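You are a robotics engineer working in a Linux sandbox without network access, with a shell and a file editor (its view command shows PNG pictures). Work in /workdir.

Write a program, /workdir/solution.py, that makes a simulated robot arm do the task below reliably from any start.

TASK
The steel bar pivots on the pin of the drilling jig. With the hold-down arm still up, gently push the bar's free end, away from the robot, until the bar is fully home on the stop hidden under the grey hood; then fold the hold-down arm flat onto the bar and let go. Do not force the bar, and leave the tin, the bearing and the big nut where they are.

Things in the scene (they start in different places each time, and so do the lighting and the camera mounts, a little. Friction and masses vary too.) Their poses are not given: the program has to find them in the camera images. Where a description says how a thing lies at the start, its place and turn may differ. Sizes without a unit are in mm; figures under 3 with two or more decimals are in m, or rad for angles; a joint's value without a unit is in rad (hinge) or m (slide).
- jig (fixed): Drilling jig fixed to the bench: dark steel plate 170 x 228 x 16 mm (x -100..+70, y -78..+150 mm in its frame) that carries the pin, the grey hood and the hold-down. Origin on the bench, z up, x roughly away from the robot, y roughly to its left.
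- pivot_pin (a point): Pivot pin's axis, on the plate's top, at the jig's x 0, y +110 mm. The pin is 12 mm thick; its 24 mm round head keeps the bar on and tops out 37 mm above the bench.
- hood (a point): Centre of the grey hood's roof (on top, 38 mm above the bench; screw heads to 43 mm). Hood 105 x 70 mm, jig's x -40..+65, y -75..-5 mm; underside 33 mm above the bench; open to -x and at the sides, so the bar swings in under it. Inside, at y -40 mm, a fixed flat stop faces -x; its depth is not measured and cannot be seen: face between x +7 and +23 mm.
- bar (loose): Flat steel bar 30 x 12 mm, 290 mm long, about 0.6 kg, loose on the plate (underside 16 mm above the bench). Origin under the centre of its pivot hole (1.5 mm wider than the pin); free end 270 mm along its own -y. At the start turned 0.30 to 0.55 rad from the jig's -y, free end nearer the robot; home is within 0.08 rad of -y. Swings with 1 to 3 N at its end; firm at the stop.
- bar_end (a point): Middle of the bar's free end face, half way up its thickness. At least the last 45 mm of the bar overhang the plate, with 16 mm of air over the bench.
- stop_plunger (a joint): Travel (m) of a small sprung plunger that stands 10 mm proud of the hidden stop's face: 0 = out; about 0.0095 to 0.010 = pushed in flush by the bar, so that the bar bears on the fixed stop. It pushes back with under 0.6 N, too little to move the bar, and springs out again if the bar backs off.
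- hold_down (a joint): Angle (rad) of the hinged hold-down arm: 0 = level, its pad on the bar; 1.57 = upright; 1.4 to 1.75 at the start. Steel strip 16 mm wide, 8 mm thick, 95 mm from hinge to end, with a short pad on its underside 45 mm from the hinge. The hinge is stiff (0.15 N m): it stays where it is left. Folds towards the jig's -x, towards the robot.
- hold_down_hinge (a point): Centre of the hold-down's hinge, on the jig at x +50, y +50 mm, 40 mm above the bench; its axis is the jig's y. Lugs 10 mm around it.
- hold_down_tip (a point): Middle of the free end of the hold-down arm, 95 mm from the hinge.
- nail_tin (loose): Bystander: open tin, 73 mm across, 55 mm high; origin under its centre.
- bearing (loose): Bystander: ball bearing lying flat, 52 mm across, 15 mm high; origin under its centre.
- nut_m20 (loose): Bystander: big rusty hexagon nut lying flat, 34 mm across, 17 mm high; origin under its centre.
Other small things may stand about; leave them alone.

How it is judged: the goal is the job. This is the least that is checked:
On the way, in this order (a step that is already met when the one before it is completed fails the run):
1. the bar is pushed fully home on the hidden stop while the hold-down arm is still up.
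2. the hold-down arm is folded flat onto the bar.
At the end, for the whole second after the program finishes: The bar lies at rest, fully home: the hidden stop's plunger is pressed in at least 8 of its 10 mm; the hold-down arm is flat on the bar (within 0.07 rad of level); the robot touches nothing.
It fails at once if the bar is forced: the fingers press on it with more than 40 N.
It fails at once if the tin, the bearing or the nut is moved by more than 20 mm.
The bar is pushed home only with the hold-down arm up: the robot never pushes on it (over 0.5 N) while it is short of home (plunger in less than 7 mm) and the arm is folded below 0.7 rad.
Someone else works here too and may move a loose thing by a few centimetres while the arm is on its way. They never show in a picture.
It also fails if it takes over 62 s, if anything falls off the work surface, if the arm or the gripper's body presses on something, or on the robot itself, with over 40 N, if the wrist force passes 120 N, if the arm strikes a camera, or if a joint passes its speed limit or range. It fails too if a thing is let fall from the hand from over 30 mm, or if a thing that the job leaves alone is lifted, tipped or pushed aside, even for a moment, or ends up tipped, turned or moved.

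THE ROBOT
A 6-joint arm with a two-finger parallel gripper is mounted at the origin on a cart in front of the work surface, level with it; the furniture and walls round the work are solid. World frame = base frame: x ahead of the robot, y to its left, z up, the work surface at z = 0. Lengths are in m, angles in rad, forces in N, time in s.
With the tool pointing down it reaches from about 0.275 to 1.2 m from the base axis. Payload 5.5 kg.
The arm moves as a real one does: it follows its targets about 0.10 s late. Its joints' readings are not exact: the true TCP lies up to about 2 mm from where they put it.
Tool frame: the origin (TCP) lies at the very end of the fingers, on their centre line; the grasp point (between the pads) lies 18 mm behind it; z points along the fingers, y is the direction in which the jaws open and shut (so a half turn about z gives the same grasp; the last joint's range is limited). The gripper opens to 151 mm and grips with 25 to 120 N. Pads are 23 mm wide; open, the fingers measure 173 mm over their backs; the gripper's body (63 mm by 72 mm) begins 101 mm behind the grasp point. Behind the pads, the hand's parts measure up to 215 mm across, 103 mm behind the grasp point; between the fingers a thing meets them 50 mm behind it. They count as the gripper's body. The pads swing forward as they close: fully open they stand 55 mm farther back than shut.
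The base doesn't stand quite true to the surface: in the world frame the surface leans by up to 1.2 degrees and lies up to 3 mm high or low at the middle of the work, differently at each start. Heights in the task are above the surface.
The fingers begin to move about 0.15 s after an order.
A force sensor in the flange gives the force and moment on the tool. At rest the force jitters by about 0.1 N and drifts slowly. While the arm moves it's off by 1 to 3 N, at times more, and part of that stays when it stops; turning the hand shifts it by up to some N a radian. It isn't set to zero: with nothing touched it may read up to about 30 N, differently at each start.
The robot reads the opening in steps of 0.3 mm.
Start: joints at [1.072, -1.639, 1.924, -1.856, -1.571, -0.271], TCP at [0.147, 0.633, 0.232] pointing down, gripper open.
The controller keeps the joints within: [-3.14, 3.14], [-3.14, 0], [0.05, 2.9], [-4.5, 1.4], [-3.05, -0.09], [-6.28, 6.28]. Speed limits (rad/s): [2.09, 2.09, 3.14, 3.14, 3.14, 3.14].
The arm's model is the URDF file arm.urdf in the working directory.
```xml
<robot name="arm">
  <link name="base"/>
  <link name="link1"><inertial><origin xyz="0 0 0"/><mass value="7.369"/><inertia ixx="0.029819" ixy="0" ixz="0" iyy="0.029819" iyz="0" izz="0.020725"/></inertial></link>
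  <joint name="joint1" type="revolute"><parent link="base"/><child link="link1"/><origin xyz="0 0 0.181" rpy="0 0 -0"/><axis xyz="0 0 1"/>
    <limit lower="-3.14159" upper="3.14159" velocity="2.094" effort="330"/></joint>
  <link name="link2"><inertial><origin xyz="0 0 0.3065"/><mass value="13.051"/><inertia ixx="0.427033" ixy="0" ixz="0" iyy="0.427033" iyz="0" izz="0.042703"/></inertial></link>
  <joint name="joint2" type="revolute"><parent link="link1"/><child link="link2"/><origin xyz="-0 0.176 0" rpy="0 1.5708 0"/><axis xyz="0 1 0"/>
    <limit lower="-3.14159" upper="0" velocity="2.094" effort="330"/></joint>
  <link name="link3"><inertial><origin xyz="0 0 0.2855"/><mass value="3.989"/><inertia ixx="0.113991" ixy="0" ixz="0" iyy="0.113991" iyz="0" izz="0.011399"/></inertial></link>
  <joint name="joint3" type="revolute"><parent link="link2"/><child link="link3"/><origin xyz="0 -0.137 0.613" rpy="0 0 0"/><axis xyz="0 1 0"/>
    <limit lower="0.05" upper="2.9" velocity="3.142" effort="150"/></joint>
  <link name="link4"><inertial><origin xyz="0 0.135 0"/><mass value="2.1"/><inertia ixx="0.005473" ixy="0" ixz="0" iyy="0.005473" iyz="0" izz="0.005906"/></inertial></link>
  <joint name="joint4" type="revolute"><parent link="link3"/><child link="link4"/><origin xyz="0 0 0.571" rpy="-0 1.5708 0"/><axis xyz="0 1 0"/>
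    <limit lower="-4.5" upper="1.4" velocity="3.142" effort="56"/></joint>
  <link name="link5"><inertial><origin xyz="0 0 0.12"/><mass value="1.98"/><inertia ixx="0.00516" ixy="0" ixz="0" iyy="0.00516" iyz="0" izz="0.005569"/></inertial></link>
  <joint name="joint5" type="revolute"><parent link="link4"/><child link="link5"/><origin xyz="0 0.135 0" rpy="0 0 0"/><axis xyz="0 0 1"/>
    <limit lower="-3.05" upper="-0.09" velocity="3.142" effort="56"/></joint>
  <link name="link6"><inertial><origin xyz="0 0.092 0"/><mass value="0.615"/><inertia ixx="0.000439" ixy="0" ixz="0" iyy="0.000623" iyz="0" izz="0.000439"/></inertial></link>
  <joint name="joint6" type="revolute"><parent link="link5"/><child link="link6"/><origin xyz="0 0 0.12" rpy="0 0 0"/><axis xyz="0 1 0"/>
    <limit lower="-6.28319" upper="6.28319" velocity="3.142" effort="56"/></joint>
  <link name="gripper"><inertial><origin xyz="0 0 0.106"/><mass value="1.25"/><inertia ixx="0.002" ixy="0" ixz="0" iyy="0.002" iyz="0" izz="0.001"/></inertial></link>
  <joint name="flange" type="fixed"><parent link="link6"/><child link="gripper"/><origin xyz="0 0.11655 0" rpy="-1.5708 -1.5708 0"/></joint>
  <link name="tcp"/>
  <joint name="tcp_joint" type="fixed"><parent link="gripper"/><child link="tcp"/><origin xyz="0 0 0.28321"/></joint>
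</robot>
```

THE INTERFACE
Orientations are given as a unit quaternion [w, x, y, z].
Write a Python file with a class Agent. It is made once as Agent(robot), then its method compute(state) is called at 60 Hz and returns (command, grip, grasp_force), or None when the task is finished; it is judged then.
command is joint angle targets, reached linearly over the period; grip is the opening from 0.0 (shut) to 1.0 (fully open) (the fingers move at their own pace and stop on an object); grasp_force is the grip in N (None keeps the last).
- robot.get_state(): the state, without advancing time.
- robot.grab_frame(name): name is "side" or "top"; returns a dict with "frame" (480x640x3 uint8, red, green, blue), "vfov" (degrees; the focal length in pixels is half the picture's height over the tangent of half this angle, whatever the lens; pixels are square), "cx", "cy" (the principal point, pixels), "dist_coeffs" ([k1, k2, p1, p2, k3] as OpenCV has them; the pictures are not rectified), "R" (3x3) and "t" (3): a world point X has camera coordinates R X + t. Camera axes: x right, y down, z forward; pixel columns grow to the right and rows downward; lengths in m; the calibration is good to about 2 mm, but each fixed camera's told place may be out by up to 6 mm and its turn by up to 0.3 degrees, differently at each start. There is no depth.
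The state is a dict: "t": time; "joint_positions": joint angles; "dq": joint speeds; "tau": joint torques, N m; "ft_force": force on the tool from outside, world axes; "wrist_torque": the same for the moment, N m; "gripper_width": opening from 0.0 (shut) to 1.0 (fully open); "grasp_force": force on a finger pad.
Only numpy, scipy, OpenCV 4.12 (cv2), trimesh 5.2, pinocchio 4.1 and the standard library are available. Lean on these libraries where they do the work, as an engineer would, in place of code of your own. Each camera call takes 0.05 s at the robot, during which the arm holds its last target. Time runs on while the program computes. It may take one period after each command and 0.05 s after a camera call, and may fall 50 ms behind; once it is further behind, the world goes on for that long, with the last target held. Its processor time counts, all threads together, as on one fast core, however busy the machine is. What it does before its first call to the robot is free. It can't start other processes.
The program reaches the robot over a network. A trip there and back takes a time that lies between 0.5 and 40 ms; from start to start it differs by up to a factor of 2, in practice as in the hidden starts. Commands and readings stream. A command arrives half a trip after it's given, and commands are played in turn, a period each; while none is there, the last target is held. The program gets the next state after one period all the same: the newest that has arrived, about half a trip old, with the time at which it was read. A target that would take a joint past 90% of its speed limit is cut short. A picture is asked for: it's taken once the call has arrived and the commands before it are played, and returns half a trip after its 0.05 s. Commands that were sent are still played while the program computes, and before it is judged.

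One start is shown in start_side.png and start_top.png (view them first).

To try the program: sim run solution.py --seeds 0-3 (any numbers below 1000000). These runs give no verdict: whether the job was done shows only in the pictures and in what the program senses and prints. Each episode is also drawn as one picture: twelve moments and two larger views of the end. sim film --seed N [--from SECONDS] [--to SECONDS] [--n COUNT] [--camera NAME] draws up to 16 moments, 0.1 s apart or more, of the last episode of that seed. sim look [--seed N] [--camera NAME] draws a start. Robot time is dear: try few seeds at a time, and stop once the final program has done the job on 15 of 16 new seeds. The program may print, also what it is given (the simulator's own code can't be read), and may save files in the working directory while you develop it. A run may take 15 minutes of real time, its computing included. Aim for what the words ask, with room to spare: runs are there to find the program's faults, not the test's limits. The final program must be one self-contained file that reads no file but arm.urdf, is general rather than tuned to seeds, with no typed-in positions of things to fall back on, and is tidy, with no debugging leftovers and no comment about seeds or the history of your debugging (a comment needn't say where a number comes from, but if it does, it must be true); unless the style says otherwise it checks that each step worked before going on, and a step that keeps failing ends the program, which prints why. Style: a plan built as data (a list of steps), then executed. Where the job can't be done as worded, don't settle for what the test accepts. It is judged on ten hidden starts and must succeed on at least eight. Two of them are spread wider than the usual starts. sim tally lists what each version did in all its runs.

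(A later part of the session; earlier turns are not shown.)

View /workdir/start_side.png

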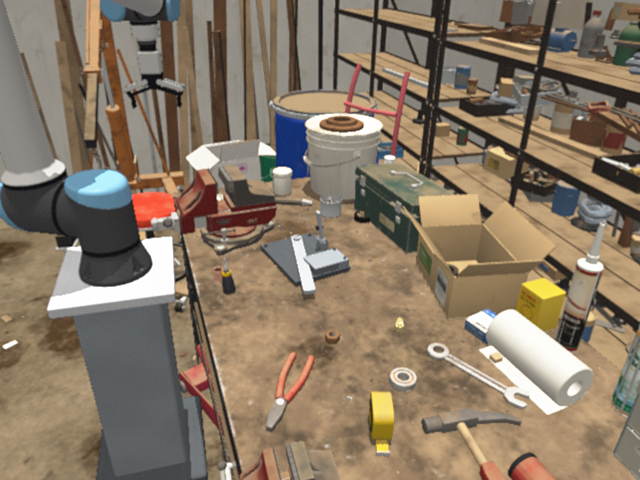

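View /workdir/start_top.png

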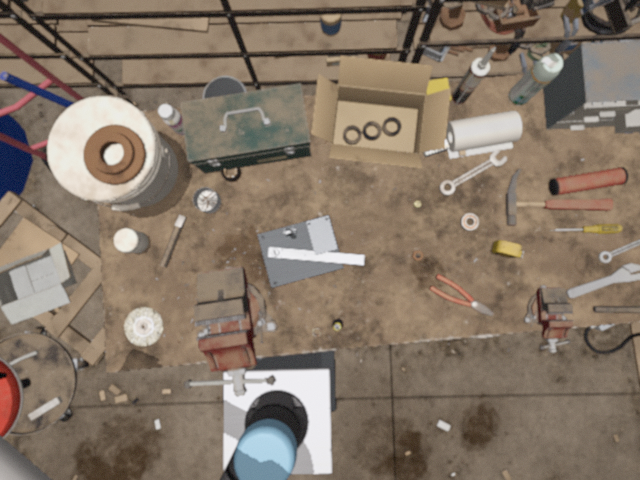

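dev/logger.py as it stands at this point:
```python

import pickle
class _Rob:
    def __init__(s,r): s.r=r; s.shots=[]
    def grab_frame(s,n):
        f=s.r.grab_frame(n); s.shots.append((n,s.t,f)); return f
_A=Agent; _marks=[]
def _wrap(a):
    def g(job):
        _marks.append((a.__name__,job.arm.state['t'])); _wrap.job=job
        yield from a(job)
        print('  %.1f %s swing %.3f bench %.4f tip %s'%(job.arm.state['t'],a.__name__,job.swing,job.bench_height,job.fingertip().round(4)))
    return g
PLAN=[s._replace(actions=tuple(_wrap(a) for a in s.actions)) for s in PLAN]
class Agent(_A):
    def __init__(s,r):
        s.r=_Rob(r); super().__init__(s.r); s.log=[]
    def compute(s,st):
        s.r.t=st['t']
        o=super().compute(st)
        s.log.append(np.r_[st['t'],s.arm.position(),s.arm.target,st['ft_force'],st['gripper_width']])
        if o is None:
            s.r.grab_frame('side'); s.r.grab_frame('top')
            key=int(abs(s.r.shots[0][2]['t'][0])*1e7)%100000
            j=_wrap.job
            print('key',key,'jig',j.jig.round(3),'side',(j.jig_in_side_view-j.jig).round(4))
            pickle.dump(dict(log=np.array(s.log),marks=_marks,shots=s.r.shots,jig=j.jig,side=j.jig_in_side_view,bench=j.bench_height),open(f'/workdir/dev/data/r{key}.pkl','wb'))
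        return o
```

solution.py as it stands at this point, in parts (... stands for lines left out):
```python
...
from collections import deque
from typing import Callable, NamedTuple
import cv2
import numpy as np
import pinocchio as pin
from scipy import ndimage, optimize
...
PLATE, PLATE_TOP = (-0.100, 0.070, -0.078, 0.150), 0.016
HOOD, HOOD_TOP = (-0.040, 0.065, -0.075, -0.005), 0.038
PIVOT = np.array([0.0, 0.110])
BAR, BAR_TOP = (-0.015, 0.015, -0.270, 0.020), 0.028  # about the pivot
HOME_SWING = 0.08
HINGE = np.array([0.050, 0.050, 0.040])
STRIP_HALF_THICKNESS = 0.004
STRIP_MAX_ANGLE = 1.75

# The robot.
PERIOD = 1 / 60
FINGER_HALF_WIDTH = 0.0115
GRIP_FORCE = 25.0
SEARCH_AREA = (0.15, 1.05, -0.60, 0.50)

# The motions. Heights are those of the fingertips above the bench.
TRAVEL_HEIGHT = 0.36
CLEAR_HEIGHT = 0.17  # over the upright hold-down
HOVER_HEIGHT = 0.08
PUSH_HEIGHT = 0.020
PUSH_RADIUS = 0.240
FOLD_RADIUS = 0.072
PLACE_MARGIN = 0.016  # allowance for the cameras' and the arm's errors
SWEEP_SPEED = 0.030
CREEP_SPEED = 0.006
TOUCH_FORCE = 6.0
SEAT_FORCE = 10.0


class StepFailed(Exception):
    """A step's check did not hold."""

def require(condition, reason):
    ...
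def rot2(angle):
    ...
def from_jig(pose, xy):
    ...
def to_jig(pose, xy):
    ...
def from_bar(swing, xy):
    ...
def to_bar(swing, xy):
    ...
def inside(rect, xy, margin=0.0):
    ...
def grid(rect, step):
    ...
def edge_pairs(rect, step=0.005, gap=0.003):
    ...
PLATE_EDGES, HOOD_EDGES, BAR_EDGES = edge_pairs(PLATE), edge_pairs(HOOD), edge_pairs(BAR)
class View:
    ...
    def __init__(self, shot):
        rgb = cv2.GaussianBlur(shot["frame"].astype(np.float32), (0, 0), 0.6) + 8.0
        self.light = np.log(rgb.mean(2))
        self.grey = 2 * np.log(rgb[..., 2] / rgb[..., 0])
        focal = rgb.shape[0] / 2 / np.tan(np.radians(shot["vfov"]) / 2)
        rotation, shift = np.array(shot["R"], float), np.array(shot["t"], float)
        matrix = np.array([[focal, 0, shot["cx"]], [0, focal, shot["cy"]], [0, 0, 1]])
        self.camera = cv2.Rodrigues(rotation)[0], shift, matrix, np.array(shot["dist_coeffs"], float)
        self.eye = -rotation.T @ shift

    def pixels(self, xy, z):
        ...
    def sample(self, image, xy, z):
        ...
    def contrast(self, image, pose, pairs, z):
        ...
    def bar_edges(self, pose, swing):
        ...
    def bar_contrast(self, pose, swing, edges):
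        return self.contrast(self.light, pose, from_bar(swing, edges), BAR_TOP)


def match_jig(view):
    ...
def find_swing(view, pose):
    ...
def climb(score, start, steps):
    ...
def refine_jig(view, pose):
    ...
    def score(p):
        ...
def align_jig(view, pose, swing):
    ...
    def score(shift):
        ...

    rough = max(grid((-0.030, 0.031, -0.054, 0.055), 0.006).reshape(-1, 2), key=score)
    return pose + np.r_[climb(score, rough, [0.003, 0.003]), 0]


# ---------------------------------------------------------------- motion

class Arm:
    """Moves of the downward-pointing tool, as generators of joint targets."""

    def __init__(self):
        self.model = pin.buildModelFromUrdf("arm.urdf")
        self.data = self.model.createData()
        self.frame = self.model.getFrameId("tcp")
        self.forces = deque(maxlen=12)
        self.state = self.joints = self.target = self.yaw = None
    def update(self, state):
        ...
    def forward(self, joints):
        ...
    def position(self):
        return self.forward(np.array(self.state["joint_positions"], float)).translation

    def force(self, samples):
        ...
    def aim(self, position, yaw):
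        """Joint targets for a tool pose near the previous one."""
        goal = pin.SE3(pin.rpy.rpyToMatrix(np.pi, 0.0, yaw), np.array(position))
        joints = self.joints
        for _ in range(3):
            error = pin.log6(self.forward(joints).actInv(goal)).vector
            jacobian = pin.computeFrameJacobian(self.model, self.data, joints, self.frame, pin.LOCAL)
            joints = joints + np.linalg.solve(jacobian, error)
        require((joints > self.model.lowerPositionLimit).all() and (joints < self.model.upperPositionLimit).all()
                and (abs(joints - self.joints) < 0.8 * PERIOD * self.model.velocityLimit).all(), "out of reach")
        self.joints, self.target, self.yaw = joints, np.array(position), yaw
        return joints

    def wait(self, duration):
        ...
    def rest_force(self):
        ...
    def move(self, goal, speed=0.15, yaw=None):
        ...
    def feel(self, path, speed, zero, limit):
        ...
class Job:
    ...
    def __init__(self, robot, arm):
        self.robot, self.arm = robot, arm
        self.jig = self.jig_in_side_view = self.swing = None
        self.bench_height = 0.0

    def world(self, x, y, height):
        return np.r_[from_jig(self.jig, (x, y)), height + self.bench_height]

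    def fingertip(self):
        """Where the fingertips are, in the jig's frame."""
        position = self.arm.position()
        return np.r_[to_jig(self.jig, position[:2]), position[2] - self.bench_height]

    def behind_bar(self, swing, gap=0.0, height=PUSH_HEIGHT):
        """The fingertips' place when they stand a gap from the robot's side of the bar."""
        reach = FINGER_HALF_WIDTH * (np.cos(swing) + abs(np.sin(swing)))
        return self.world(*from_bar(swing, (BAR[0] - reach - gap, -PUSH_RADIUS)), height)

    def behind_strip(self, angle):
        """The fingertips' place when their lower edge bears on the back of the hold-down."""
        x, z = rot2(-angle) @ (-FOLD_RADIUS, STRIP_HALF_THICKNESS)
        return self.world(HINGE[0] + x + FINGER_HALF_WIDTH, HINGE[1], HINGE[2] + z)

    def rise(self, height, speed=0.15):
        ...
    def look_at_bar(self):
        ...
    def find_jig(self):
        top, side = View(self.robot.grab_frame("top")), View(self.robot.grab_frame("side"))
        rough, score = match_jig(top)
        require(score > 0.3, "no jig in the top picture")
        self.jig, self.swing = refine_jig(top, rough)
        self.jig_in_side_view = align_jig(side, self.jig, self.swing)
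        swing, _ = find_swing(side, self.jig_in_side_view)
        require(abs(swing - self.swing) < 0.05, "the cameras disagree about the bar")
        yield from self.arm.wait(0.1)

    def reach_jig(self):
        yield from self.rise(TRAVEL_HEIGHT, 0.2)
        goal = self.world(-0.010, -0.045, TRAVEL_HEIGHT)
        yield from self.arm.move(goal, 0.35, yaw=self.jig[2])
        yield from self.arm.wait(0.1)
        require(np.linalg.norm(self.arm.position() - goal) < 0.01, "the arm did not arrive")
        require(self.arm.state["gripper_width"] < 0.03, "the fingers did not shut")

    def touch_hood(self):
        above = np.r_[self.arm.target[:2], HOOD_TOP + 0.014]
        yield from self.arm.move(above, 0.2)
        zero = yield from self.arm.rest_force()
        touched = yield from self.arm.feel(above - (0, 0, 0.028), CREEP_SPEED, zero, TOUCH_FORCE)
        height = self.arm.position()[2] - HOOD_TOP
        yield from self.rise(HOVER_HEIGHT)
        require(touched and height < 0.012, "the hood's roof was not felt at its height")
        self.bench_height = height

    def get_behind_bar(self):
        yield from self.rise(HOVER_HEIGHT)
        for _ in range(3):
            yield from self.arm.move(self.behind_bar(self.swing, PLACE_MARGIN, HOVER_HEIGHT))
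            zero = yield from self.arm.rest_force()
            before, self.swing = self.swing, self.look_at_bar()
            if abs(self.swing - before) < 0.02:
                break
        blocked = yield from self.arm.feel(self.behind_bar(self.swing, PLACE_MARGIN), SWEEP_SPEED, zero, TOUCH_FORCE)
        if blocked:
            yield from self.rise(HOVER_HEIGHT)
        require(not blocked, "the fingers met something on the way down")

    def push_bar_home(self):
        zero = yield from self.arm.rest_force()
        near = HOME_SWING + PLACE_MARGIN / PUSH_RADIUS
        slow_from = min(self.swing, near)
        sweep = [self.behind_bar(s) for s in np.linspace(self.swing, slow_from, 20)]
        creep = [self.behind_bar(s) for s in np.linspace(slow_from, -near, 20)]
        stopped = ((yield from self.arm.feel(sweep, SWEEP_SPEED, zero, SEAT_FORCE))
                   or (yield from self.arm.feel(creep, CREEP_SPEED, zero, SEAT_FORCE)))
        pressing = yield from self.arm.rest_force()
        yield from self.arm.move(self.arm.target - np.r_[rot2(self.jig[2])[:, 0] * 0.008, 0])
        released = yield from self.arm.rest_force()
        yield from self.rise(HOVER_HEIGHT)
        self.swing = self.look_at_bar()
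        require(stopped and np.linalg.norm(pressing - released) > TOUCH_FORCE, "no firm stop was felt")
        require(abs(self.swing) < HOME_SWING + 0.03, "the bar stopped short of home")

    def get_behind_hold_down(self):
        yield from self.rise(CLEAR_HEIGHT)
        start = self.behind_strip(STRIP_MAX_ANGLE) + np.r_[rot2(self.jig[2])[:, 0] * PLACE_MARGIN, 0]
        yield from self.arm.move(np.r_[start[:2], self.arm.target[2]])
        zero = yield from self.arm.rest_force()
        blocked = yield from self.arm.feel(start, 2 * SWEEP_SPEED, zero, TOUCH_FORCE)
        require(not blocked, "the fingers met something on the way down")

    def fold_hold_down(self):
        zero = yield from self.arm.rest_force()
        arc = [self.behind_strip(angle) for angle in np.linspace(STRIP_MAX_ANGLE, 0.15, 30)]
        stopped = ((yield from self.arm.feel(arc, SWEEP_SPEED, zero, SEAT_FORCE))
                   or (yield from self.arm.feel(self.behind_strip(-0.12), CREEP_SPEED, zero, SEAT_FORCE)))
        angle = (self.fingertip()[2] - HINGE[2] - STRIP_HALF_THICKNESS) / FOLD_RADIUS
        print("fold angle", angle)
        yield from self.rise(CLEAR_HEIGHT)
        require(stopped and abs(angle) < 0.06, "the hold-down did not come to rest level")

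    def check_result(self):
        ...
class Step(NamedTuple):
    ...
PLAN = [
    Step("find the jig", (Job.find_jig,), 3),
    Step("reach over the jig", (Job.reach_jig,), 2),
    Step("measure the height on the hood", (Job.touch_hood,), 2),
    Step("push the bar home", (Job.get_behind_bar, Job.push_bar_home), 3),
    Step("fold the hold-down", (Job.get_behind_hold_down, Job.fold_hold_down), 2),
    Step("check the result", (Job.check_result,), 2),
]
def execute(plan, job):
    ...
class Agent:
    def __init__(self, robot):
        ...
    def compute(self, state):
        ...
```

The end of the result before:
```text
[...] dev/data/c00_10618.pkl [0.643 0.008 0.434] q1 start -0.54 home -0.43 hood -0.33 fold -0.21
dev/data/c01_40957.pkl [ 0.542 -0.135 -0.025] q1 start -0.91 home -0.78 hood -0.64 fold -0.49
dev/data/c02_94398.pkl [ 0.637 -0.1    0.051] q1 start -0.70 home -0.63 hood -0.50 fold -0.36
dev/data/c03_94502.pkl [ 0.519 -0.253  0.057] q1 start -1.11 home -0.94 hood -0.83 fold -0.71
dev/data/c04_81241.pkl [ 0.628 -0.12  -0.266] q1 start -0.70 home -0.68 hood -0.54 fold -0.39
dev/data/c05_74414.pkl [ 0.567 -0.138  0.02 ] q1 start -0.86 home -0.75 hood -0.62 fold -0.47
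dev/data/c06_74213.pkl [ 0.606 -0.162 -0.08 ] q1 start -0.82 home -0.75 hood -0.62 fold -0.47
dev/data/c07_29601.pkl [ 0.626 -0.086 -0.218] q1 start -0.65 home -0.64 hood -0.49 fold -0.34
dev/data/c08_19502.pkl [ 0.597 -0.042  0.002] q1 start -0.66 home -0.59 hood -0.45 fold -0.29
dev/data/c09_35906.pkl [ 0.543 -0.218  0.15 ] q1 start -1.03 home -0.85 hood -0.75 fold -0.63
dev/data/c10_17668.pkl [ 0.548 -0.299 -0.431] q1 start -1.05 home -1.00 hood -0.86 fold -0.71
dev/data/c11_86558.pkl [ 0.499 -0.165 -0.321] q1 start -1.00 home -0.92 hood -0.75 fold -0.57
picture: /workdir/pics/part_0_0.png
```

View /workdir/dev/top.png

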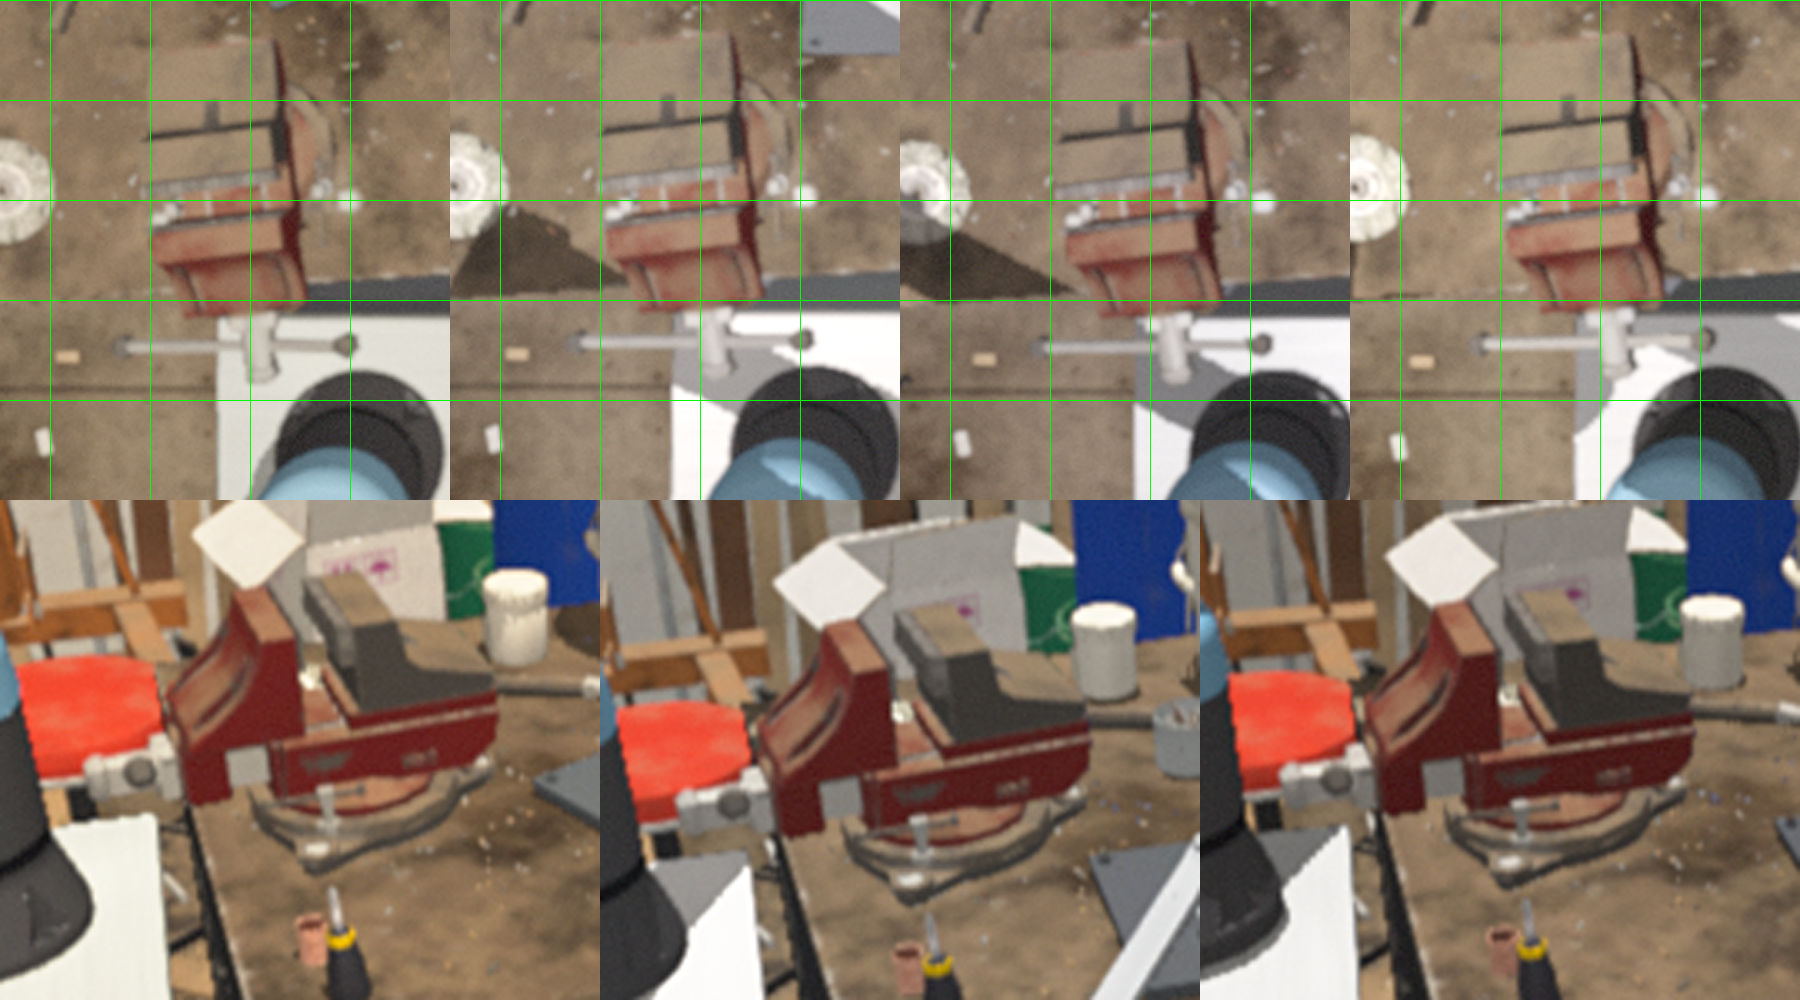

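```bash
cd /workdir; python3 - <<'E'
s=open('solution.py').read()
def rep(a,b):
    global s
    assert s.count(a)==1,a
    s=s.replace(a,b)
rep('''FINGER_HALF_WIDTH = 0.0115
''','''FINGERTIP = np.array([(x, y, 0.0) for x in (-0.0115, 0.0115) for y in (-0.011, 0.011)])  # corners, shut
WRIST_OFFSET = 0.174  # of the wrist's centre, to the left of the base axis
TOOL_LENGTH = 0.400  # from the wrist's centre to the fingertips
''')
rep('''SEARCH_AREA = (0.15, 1.05, -0.60, 0.50)
''','''SEARCH_AREA = (0.15, 1.05, -0.70, 0.45)
FRONT = (0.45, 0.0)  # a way point that keeps the hand's travel off the base

# The shoulder meets the bench vice when the base turns to about -0.8. To reach further
# right the hand leans instead, which keeps the wrist on the left.
BASE_TURN_USUAL, BASE_TURN_LEAST = -0.65, -0.74
LEAN_DIRECTION = np.array([-np.sin(BASE_TURN_USUAL), np.cos(BASE_TURN_USUAL), 0.0])
MAX_LEAN = 0.75
FLAT_SIDE_YAW = BASE_TURN_USUAL + np.pi / 2  # the hand leans on its flat side
''')
rep('''class Arm:
    """Moves of the downward-pointing tool, as generators of joint targets."""
''','''def tool_rotation(position, yaw):
    """The hand points down, turned by yaw, and leans as far as the base's turn requires."""
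    shortfall = 0.01 * np.logaddexp(0.0, (WRIST_OFFSET - LEAN_DIRECTION @ position) / 0.01)
    lean = np.arcsin(min(shortfall / TOOL_LENGTH, np.sin(MAX_LEAN)))
    return pin.exp3(lean * np.cross((0, 0, 1), LEAN_DIRECTION)) @ pin.rpy.rpyToMatrix(np.pi, 0.0, yaw)


def tip_drop(rotation):
    """From the TCP down to the level of the fingertips' lowest corner."""
    return np.array([0.0, 0.0, (FINGERTIP @ rotation[2]).min()])


class Arm:
    """Moves as generators of joint targets. A position is the TCP's x, y and the fingertips' lowest z."""
''')
rep('''        return self.forward(np.array(self.state["joint_positions"], float)).translation
''','''        pose = self.forward(np.array(self.state["joint_positions"], float))
        return pose.translation + tip_drop(pose.rotation)
''')
rep('''        goal = pin.SE3(pin.rpy.rpyToMatrix(np.pi, 0.0, yaw), np.array(position))
''','''        position = np.array(position)
        rotation = tool_rotation(position, yaw)
        goal = pin.SE3(rotation, position - tip_drop(rotation))
''')
rep('''        self.joints, self.target, self.yaw = joints, np.array(position), yaw
''','''        require(joints[0] > BASE_TURN_LEAST, "the shoulder would meet the vice")
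        self.joints, self.target, self.yaw = joints, position, yaw
''')
rep('''        reach = FINGER_HALF_WIDTH * (np.cos(swing) + abs(np.sin(swing)))
        return self.world(*from_bar(swing, (BAR[0] - reach - gap, -PUSH_RADIUS)), height)
''','''        side = self.world(*from_bar(swing, (BAR[0], -PUSH_RADIUS)), height)
        ahead = self.heading(-swing)
        rotation = tool_rotation(side, FLAT_SIDE_YAW)
        overhang = max(0.0, rotation[:, 2] @ ahead / rotation[2, 2]) * (BAR_TOP - PUSH_HEIGHT)
        return side - ahead * ((FINGERTIP @ rotation.T @ ahead).max() + overhang + gap)
''')
rep('''HINGE[0] + x + FINGER_HALF_WIDTH,''','''HINGE[0] + x + FINGERTIP[:, 0].max(),''')
rep('''    def fingertip(self):''','''    def heading(self, angle=0.0):
        """The world direction at an angle from the jig's x."""
        return np.r_[rot2(self.jig[2] + angle)[:, 0], 0.0]

    def fingertip(self):''')
rep("np.r_[rot2(self.jig[2])[:, 0] * 0.008, 0]","0.008 * self.heading()")
rep("np.r_[rot2(self.jig[2])[:, 0] * PLACE_MARGIN, 0]","PLACE_MARGIN * self.heading()")
rep('''        goal = self.world(-0.010, -0.045, TRAVEL_HEIGHT)
        yield from self.arm.move(goal, 0.35, yaw=self.jig[2])
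''','''        yield from self.arm.move(np.r_[FRONT, TRAVEL_HEIGHT], 0.25, FLAT_SIDE_YAW)
        goal = self.world(*TOUCH_SPOT, TRAVEL_HEIGHT - 0.08)
        yield from self.arm.move(goal, 0.2)
''')
rep('''        yield from self.arm.wait(0.1)
        require(np.linalg''','''        yield from self.arm.wait(0.2)
        require(np.linalg''')
rep("yield from self.arm.move(np.r_[start[:2], self.arm.target[2]])","yield from self.arm.move(np.r_[start[:2], self.arm.target[2]], yaw=self.jig[2])")
rep("PUSH_RADIUS = 0.240\n","TOUCH_SPOT = (-0.022, -0.055)  # on the hood's roof, away from the hold-down\nPUSH_RADIUS = 0.245\n")
open('solution.py','w').write(s)
E
cat > dev/clear.py <<'E'
import sys; sys.path.insert(0,'/workdir')
from solution import *
np.set_printoptions(precision=3,suppress=True)
rng=np.random.default_rng(0)
def dist(p,yaw,pts):
    R=tool_rotation(p,yaw); l=(pts-(p-tip_drop(R)))@R
    out=1
    for hx,hy,z0,z1 in ((.0115,.011,0,.035),(.018,.05,.035,.119),(.036,.045,.119,.24),(.05,.05,.24,.45)):
        d=np.maximum(abs(l-(0,0,-(z0+z1)/2))-(hx,hy,(z1-z0)/2),0); out=min(out,np.linalg.norm(d,axis=1).min())
    W=p-R[:,2]*.4
    return out,np.arccos(-R[2,2]),np.arctan2(W[1],W[0])-np.arcsin(.174/np.hypot(*W[:2]))
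for k in (1,1.3,1.6):
    res=[]
    for i in range(400):
        j=Job(None,None); j.jig=np.array([.57,-.15,0])+k*rng.uniform(-1,1,3)*(.075,.16,.45); sw=rng.uniform(.3,.55)
        st=np.array([j.world(.05-r*np.cos(a),.05+y,.04+r*np.sin(a)) for a in (1.4,1.75) for r in (.05,.08,.098) for y in (-.008,.008)])
        hd=np.array([j.world(*x,.038) for x in HOOD_EDGES.mean(0)])
        P=[j.world(*TOUCH_SPOT,.038),j.behind_bar(sw,.016),j.behind_bar(sw/2),j.behind_bar(-.08)]
        r=[dist(p,FLAT_SIDE_YAW,st) for p in P]
        res.append([r[0][0],min(x[0] for x in r[1:]),min(dist(p,FLAT_SIDE_YAW,hd)[0] for p in P[1:]),-max(x[1] for x in r),min(x[2] for x in r),-dist(j.behind_strip(0),0,st)[1]])
    print(k,'touch-strip push-strip push-hood -lean q1 -foldlean'); print(np.percentile(res,[0,2,10,50],axis=0))
E
python3 dev/clear.py; cat solution.py dev/logger.py > dev/logged.py; time sim run dev/logged.py --seeds 0
```

```text
1 touch-strip push-strip push-hood -lean q1 -foldlean
[[ 0.025  0.036  0.008 -0.75  -0.65  -0.2  ]
 [ 0.029  0.052  0.011 -0.698 -0.65  -0.16 ]
 [ 0.042  0.079  0.014 -0.551 -0.65  -0.05 ]
 [ 0.068  0.119  0.02  -0.272 -0.65  -0.   ]]
1.3 touch-strip push-strip push-hood -lean q1 -foldlean
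[[ 0.005  0.023  0.004 -0.75  -0.718 -0.31 ]
 [ 0.016  0.033  0.01  -0.75  -0.674 -0.251]
 [ 0.034  0.064  0.014 -0.631 -0.65  -0.121]
 [ 0.064  0.117  0.021 -0.284 -0.65  -0.   ]]
1.6 touch-strip push-strip push-hood -lean q1 -foldlean
[[ 0.     0.019  0.003 -0.75  -0.835 -0.469]
 [ 0.006  0.025  0.006 -0.75  -0.762 -0.399]
 [ 0.024  0.043  0.012 -0.721 -0.65  -0.196]
 [ 0.062  0.121  0.02  -0.244 -0.65  -0.   ]]
seed 0: ran (47.15 s, 0.42 s of it while the program computed)
  peaks (forces smoothed over 0.04 s; joint_speed as a share of its limit): {'wrist_N': 19.28, 'joint_speed': 0.57}
  printed:
      0.6 find_jig swing 0.552 bench 0.0000 tip [-0.4136  0.7585  0.232 ]
      5.3 reach_jig swing 0.552 bench 0.0000 tip [-0.022  -0.055   0.2799]
      9.5 touch_hood swing 0.552 bench 0.0020 tip [-0.0217 -0.0552  0.0715]
      13.4 get_behind_bar swing 0.550 bench 0.0020 tip [-0.1647 -0.0764  0.0233]
      26.6 push_bar_home swing -0.012 bench 0.0020 tip [-0.0302 -0.1363  0.0704]
      30.2 get_behind_hold_down swing -0.012 bench 0.0020 tip [0.0943 0.05   0.1168]
    fold angle 0.07591261226402582
    Could not fold the hold-down: the hold-down did not come to rest level.
      39.0 get_behind_hold_down swing -0.012 bench 0.0020 tip [0.0943 0.05   0.1168]
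    fold angle 0.07552573365669765
    Could not fold the hold-down: the hold-down did not come to rest level.
    Giving up: 'fold the hold-down' failed 2 times.
    key 40957 jig [ 0.542 -0.135 -0.025] side [-0.0064  0.0002  0.    ]
seed 0 drawn, picture: /workdir/pics/film_14_0.png
1 run

real	3m42.031s
user	0m0.075s
sys	0m0.020s
```

View /workdir/pics/film_14_0.png

```bash
cd /workdir; python3 -c "import matplotlib" ; cat > dev/plot.py <<'E'
import sys; sys.path.insert(0,'/workdir')
from solution import *
import pickle
def plot(key):
    d=pickle.load(open(f'/workdir/dev/data/r{key}.pkl','rb')); L=d['log']; t=L[:,0]
    im=np.full((700,1900,3),255,np.uint8); X=lambda t:t/L[-1,0]*1880+10
    F=L[:,7:10]-L[np.searchsorted(t,7.0),7:10]
    for v in range(-20,21,5): cv2.line(im,(0,250-v*10),(1900,250-v*10),(220,220,220)); cv2.putText(im,str(v),(0,250-v*10),0,.4,(0,0,0))
    for k in range(0,int(t[-1]),2): cv2.putText(im,str(k),(int(X(k)),690),0,.4,(0,0,0))
    for i,c in enumerate(((0,0,255),(0,160,0),(255,0,0))): cv2.polylines(im,[np.c_[X(t),250-F[:,i]*10].astype(np.int32)],False,c)
    cv2.polylines(im,[np.c_[X(t),680-(L[:,3]-d['bench'])*1000].astype(np.int32)],False,(0,0,0))
    for n,tt in d['marks']: cv2.line(im,(int(X(tt)),0),(int(X(tt)),700),(150,150,150)); cv2.putText(im,n,(int(X(tt)),15),0,.4,(0,0,0))
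    cs=[]
    for n,tt,f in d['shots'][-5:]:
        v=View(f); c=v.pixels(from_jig(d['jig'],np.array([[0,-.01]])),.06)[0].astype(int)
        cs.append(cv2.resize(f['frame'][c[1]-75:c[1]+65,c[0]-65:c[0]+65,::-1],(380,410),interpolation=cv2.INTER_CUBIC))
    return np.vstack([im,np.hstack(cs)])
cv2.imwrite('/workdir/dev/plot.png',np.vstack([plot(k) for k in sys.argv[1:]]))
E
python3 dev/plot.py 40957
```

View /workdir/dev/plot.png

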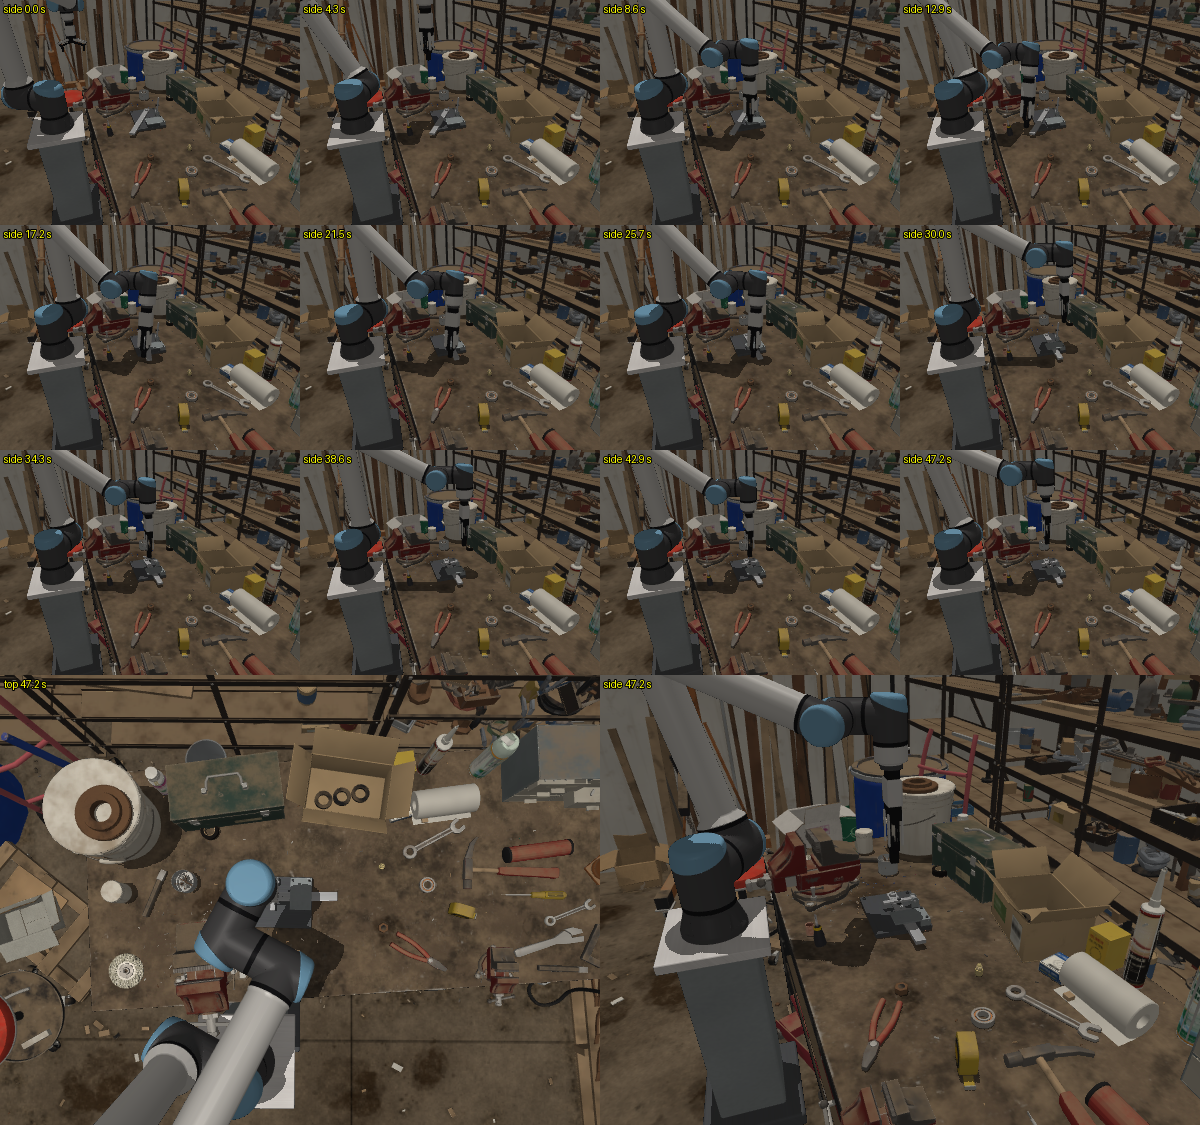

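```text
Traceback (most recent call last):
  File "<string>", line 1, in <module>
    import matplotlib
ModuleNotFoundError: No module named 'matplotlib'
```

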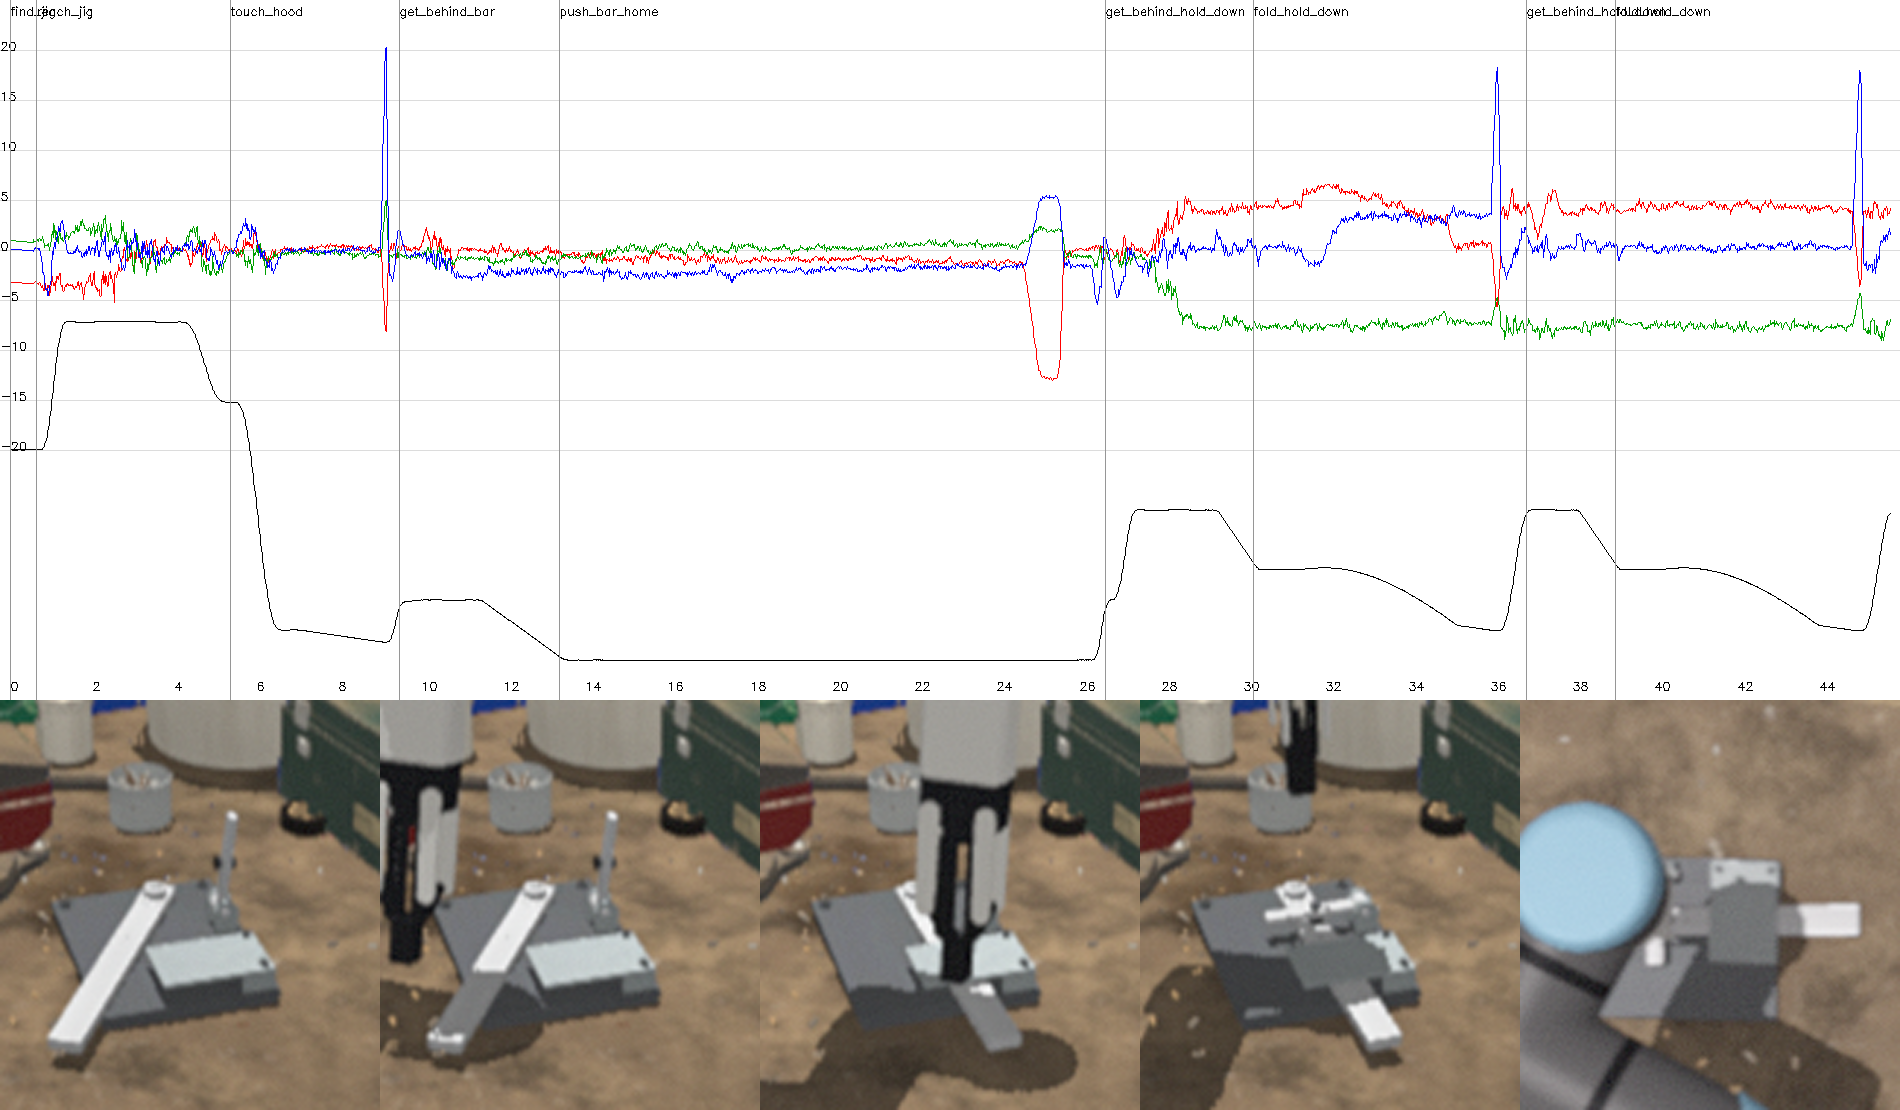

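```bash
cd /workdir; cat > dev/t3.py <<'E'
import sys; sys.path.insert(0,'/workdir')
from solution import *
import pickle
d=pickle.load(open('dev/data/r40957.pkl','rb')); L=d['log']
np.set_printoptions(precision=4,suppress=True,linewidth=150)
def plane(f,o,ex,rng):
    v=View(f); a,b=np.meshgrid(np.arange(-.07,.07,.00025),np.arange(rng[1],rng[0],-.00025))
    P=o+a[...,None]*ex+b[...,None]*np.array([0,0,1])
    uv=cv2.projectPoints(P.reshape(-1,3),*v.camera)[0].reshape(*a.shape,2).astype(np.float32)
    im=cv2.remap(f['frame'][...,::-1],uv,None,cv2.INTER_CUBIC)
    for k in range(0,800,40):
        for m in range(0,560,40): cv2.circle(im,(m,k),1,(0,255,0),-1)
    return im
S=d['shots']; ex=np.array([1,0,0.])
ims=[plane(S[1][2],np.r_[from_jig(d['side'],HINGE[:2]),0],ex,(0,.2)),plane(S[-2][2],np.r_[from_jig(d['side'],(0,.05)),0],ex,(0,.2)),plane(S[-2][2],L[-1,1:4]+[-.006,0,0],ex,(-.02,.18))]
cv2.imwrite('dev/plot.png',np.hstack([i[:800] for i in ims]))
for a,b in ((8.6,9.2),(34.4,36.3)):
    m=(L[:,0]>a)&(L[:,0]<b); print(np.c_[L[m,0],to_jig(d['jig'],L[m,1:3]),L[m,3],L[m,6],L[m,7:10]-L[m][0,7:10]][::3])
E
python3 dev/t3.py
```

View /workdir/dev/plot.png

```text
[[ 8.6167 -0.022  -0.055   0.0426  0.0418  0.      0.      0.    ]
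 [ 8.6667 -0.022  -0.055   0.0423  0.0415  0.0042  0.1273 -0.1332]
 [ 8.7167 -0.022  -0.055   0.042   0.0412  0.0952  0.3153  0.2587]
 [ 8.7667 -0.022  -0.055   0.0417  0.0409  0.3487  0.4184 -0.1508]
 [ 8.8167 -0.022  -0.055   0.0414  0.0406 -0.1024  0.5786 -0.3118]
 [ 8.8667 -0.022  -0.055   0.0411  0.0403 -0.0681  0.4915 -0.1881]
 [ 8.9167 -0.022  -0.055   0.0408  0.04   -0.0911  0.4062  0.1314]
 [ 8.9667 -0.022  -0.055   0.0405  0.0397 -0.2152  0.1503  0.2843]
 [ 9.0167 -0.022  -0.055   0.0402  0.0394 -0.0868  0.3894  0.4628]
 [ 9.0667 -0.0219 -0.0551  0.04    0.0392 -3.2369  2.2123  9.0862]
 [ 9.1167 -0.0218 -0.0551  0.0399  0.0406 -7.0749  4.804  17.801 ]
 [ 9.1667 -0.0218 -0.0551  0.0399  0.0454 -7.1382  5.1253 17.0099]]
[[34.4167 -0.0007  0.05    0.0785  0.075   0.      0.      0.    ]
 [34.4667 -0.0014  0.05    0.0772  0.0737  0.6855  0.2971 -0.4184]
 [34.5167 -0.0021  0.05    0.0758  0.0723  0.667   0.7404  0.179 ]
 [34.5667 -0.0028  0.05    0.0745  0.0709 -0.3761  0.552   0.2383]
 [34.6167 -0.0035  0.05    0.0731  0.0696 -0.1285  0.547  -0.1175]
 [34.6667 -0.0041  0.05    0.0718  0.0682  0.308   0.9211  0.4179]
 [34.7167 -0.0048  0.05    0.0704  0.0668  0.3729  0.6012  0.2329]
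 [34.7667 -0.0053  0.05    0.069   0.0654  0.4147  0.963  -0.2392]
 [34.8167 -0.0059  0.05    0.0676  0.0639  0.1505  1.0008 -0.1759]
 [34.8667 -0.0064  0.05    0.0662  0.0625  0.084   1.3733 -0.3825]
 [34.9167 -0.0069  0.05    0.0648  0.0611  0.379   1.0629 -0.717 ]
 [34.9667 -0.0073  0.05    0.0634  0.0596  0.1737  0.0701  0.1374]
 [35.0167 -0.0078  0.05    0.0619  0.0582 -1.1513  0.7289  0.048 ]
 [35.0667 -0.0083  0.05    0.0604  0.0567 -2.0694  0.6282  0.6252]
 [35.1167 -0.0087  0.05    0.0589  0.0564 -2.5857  0.4072  1.0836]
 [35.1667 -0.0092  0.0501  0.0575  0.0561 -2.8381  0.4777  0.165 ]
 [35.2167 -0.0094  0.0501  0.0567  0.0558 -2.7867  0.3582  0.2956]
 [35.2667 -0.0094  0.0501  0.0562  0.0555 -2.575   0.2238  0.5499]
 [35.3167 -0.0094  0.05    0.0559  0.0552 -2.4964  0.4287  0.3931]
 [35.3667 -0.0094  0.05    0.0556  0.0549 -2.2151  0.5942  0.6857]
 [35.4167 -0.0094  0.05    0.0553  0.0546 -2.2009  0.3167  0.2431]
 [35.4667 -0.0094  0.05    0.055   0.0543 -2.8155  0.0195  0.4306]
 [35.5167 -0.0095  0.05    0.0547  0.054  -2.0701  0.2517  0.2239]
 [35.5667 -0.0095  0.05    0.0544  0.0537 -2.1825  0.0647  0.3148]
 [35.6167 -0.0095  0.05    0.0541  0.0534 -2.5631  0.2784  0.3716]
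 [35.6667 -0.0095  0.05    0.0538  0.0531 -2.3915  0.194   0.3624]
 [35.7167 -0.0095  0.05    0.0535  0.0528 -2.1289  0.3195  0.0235]
 [35.7667 -0.0096  0.05    0.0532  0.0525 -2.1563  0.1185  0.1851]
 [35.8167 -0.0096  0.05    0.0529  0.0522 -2.3981  0.3289  0.1633]
 [35.8667 -0.0096  0.05    0.0526  0.0519 -2.3334  0.4404  0.2997]
 [35.9167 -0.0096  0.05    0.0523  0.0516 -2.5217  0.2876  0.486 ]
 [35.9667 -0.0096  0.05    0.052   0.0513 -2.1781  0.1675  0.3749]
 [36.0167 -0.0097  0.05    0.0517  0.051  -2.3454  0.0036  0.4435]
 [36.0667 -0.0096  0.05    0.0515  0.0507 -3.9308  1.2572  6.0262]
 [36.1167 -0.0096  0.0499  0.0513  0.051  -6.6944  1.9779 11.1902]
 [36.1667 -0.0095  0.0499  0.0512  0.0527 -8.4863  2.7899 15.1598]
 [36.2167 -0.0096  0.0499  0.0514  0.0567 -5.8897  1.7996  8.349 ]
 [36.2667 -0.0097  0.0501  0.0522  0.0633  0.9005 -0.2787 -4.1904]]
```

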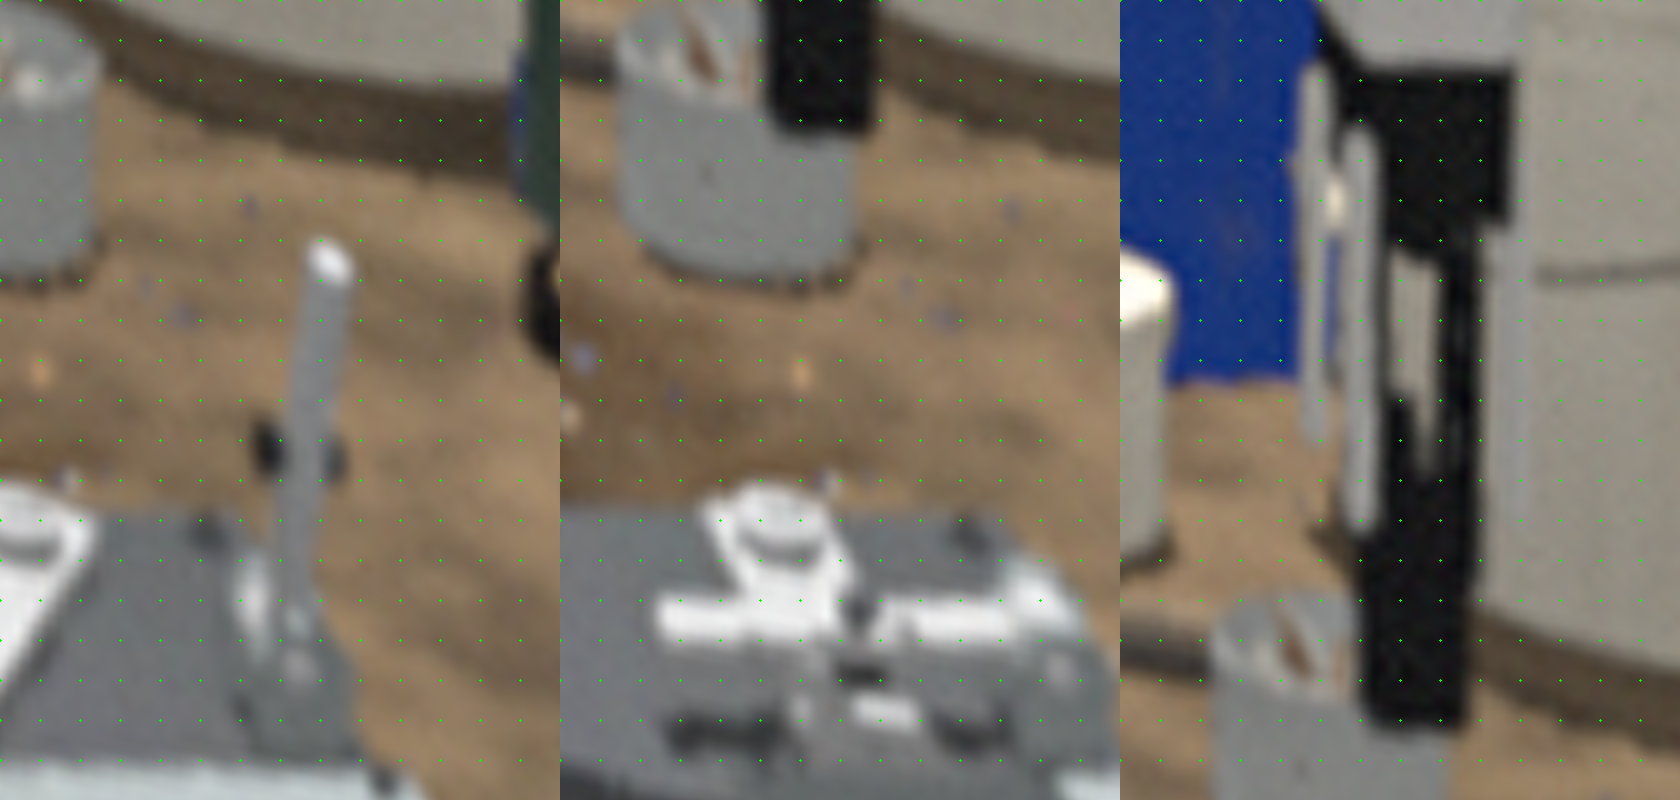

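```bash
cd /workdir; python3 - <<'E'
s=open('solution.py').read()
def rep(a,b):
    global s
    assert s.count(a)==1,a
    s=s.replace(a,b)
rep("FOLD_RADIUS = 0.072\n","FOLD_RADIUS_UP, FOLD_RADIUS_FLAT = 0.076, 0.088  # ends clear of the screw head behind the pad\n")
rep('''        x, z = rot2(-angle) @ (-FOLD_RADIUS, STRIP''','''        radius = np.interp(angle, (0.0, 1.2), (FOLD_RADIUS_FLAT, FOLD_RADIUS_UP))
        x, z = rot2(-angle) @ (-radius, STRIP''')
rep("/ FOLD_RADIUS\n","/ FOLD_RADIUS_FLAT\n")
rep("stopped and abs(angle) < 0.06","stopped and -0.12 < angle < 0.07")
rep("CREEP_SPEED = 0.006\n","CREEP_SPEED = 0.007\nTOUCH_SPEED = 0.004\n")
rep("0.028), CREEP_SPEED","0.028), TOUCH_SPEED")
rep("(-0.12), CREEP_SPEED","(-0.14), TOUCH_SPEED")
rep('''        return self.contrast(self.light, pose, from_bar(swing, edges), BAR_TOP)''','''        return self.contrast(self.steel, pose, from_bar(swing, edges), BAR_TOP)''')
rep('''        focal = rgb''','''        self.steel = self.light + 0.5 * self.grey  # stands out in the arm's shadow too
        focal = rgb''')
rep('''        slow_from = min(self.swing, near)
        sweep = [self.behind_bar(s) for s in np.linspace(self.swing, slow_from, 20)]
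        creep = [self.behind_bar(s) for s in np.linspace(slow_from, -near, 20)]
''','''        sweep = [self.arm.target] + [self.behind_bar(s) for s in np.arange(self.swing, near, -0.01)]
        creep = [self.behind_bar(s) for s in np.linspace(min(self.swing, near), -near, 20)]
''')
rep('''        yield from self.rise(HOVER_HEIGHT)
        self.swing = self.look_at_bar()
''','''        yield from self.rise(CLEAR_HEIGHT)
        self.swing = self.look_at_bar()
''')
rep("HOME_SWING + 0.03","HOME_SWING + 0.04")
open('solution.py','w').write(s)
E
cat solution.py dev/logger.py > dev/logged.py; time sim run dev/logged.py --seeds 1-2
```

```text
seed 1: ran (40.44 s, 0.31 s of it while the program computed)
  peaks (forces smoothed over 0.04 s; joint_speed as a share of its limit): {'wrist_N': 16.43, 'joint_speed': 0.57}
  printed:
      0.5 find_jig swing 0.415 bench 0.0000 tip [-0.1874  0.7758  0.232 ]
      5.3 reach_jig swing 0.415 bench 0.0000 tip [-0.022  -0.055   0.2799]
      11.7 touch_hood swing 0.415 bench -0.0033 tip [-0.0218 -0.0552  0.0748]
      15.1 get_behind_bar swing 0.413 bench -0.0033 tip [-0.1412 -0.0956  0.0236]
      26.0 push_bar_home swing 0.019 bench -0.0033 tip [-0.0378 -0.1354  0.1676]
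      29.0 get_behind_hold_down swing 0.019 bench -0.0033 tip [0.095  0.05   0.1212]
    fold angle -0.003377435679807332
      38.6 fold_hold_down swing 0.019 bench -0.0033 tip [-0.0245  0.0497  0.1667]
      38.9 check_result swing 0.019 bench -0.0033 tip [-0.025  0.05   0.17 ]
    Done: the bar is home and the hold-down lies flat on it.
    key 10618 jig [0.643 0.008 0.435] side [ 0.0049 -0.0241  0.    ]
seed 2: ran (41.76 s, 0.36 s of it while the program computed)
  peaks (forces smoothed over 0.04 s; joint_speed as a share of its limit): {'wrist_N': 15.26, 'joint_speed': 0.57}
  printed:
      0.6 find_jig swing 0.516 bench 0.0000 tip [-0.32    0.9059  0.232 ]
      5.8 reach_jig swing 0.516 bench 0.0000 tip [-0.022  -0.055   0.2799]
      12.3 touch_hood swing 0.516 bench -0.0034 tip [-0.0217 -0.0552  0.076 ]
      15.8 get_behind_bar swing 0.510 bench -0.0034 tip [-0.1587 -0.0819  0.0233]
      27.6 push_bar_home swing -0.010 bench -0.0034 tip [-0.0372 -0.1357  0.168 ]
      30.6 get_behind_hold_down swing -0.010 bench -0.0034 tip [0.095  0.05   0.1207]
    fold angle 0.006148731461581855
      40.0 fold_hold_down swing -0.010 bench -0.0034 tip [-0.0244  0.0496  0.1671]
      40.2 check_result swing -0.010 bench -0.0034 tip [-0.0248  0.05    0.17  ]
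    Done: the bar is home and the hold-down lies flat on it.
    key 94502 jig [ 0.518 -0.253  0.058] side [-0.0029  0.0028  0.    ]
seed 1 drawn, picture: /workdir/pics/film_16_1.png
seed 2 drawn, picture: /workdir/pics/film_16_2.png
2 run

real	3m33.427s
user	0m0.076s
sys	0m0.018s
```

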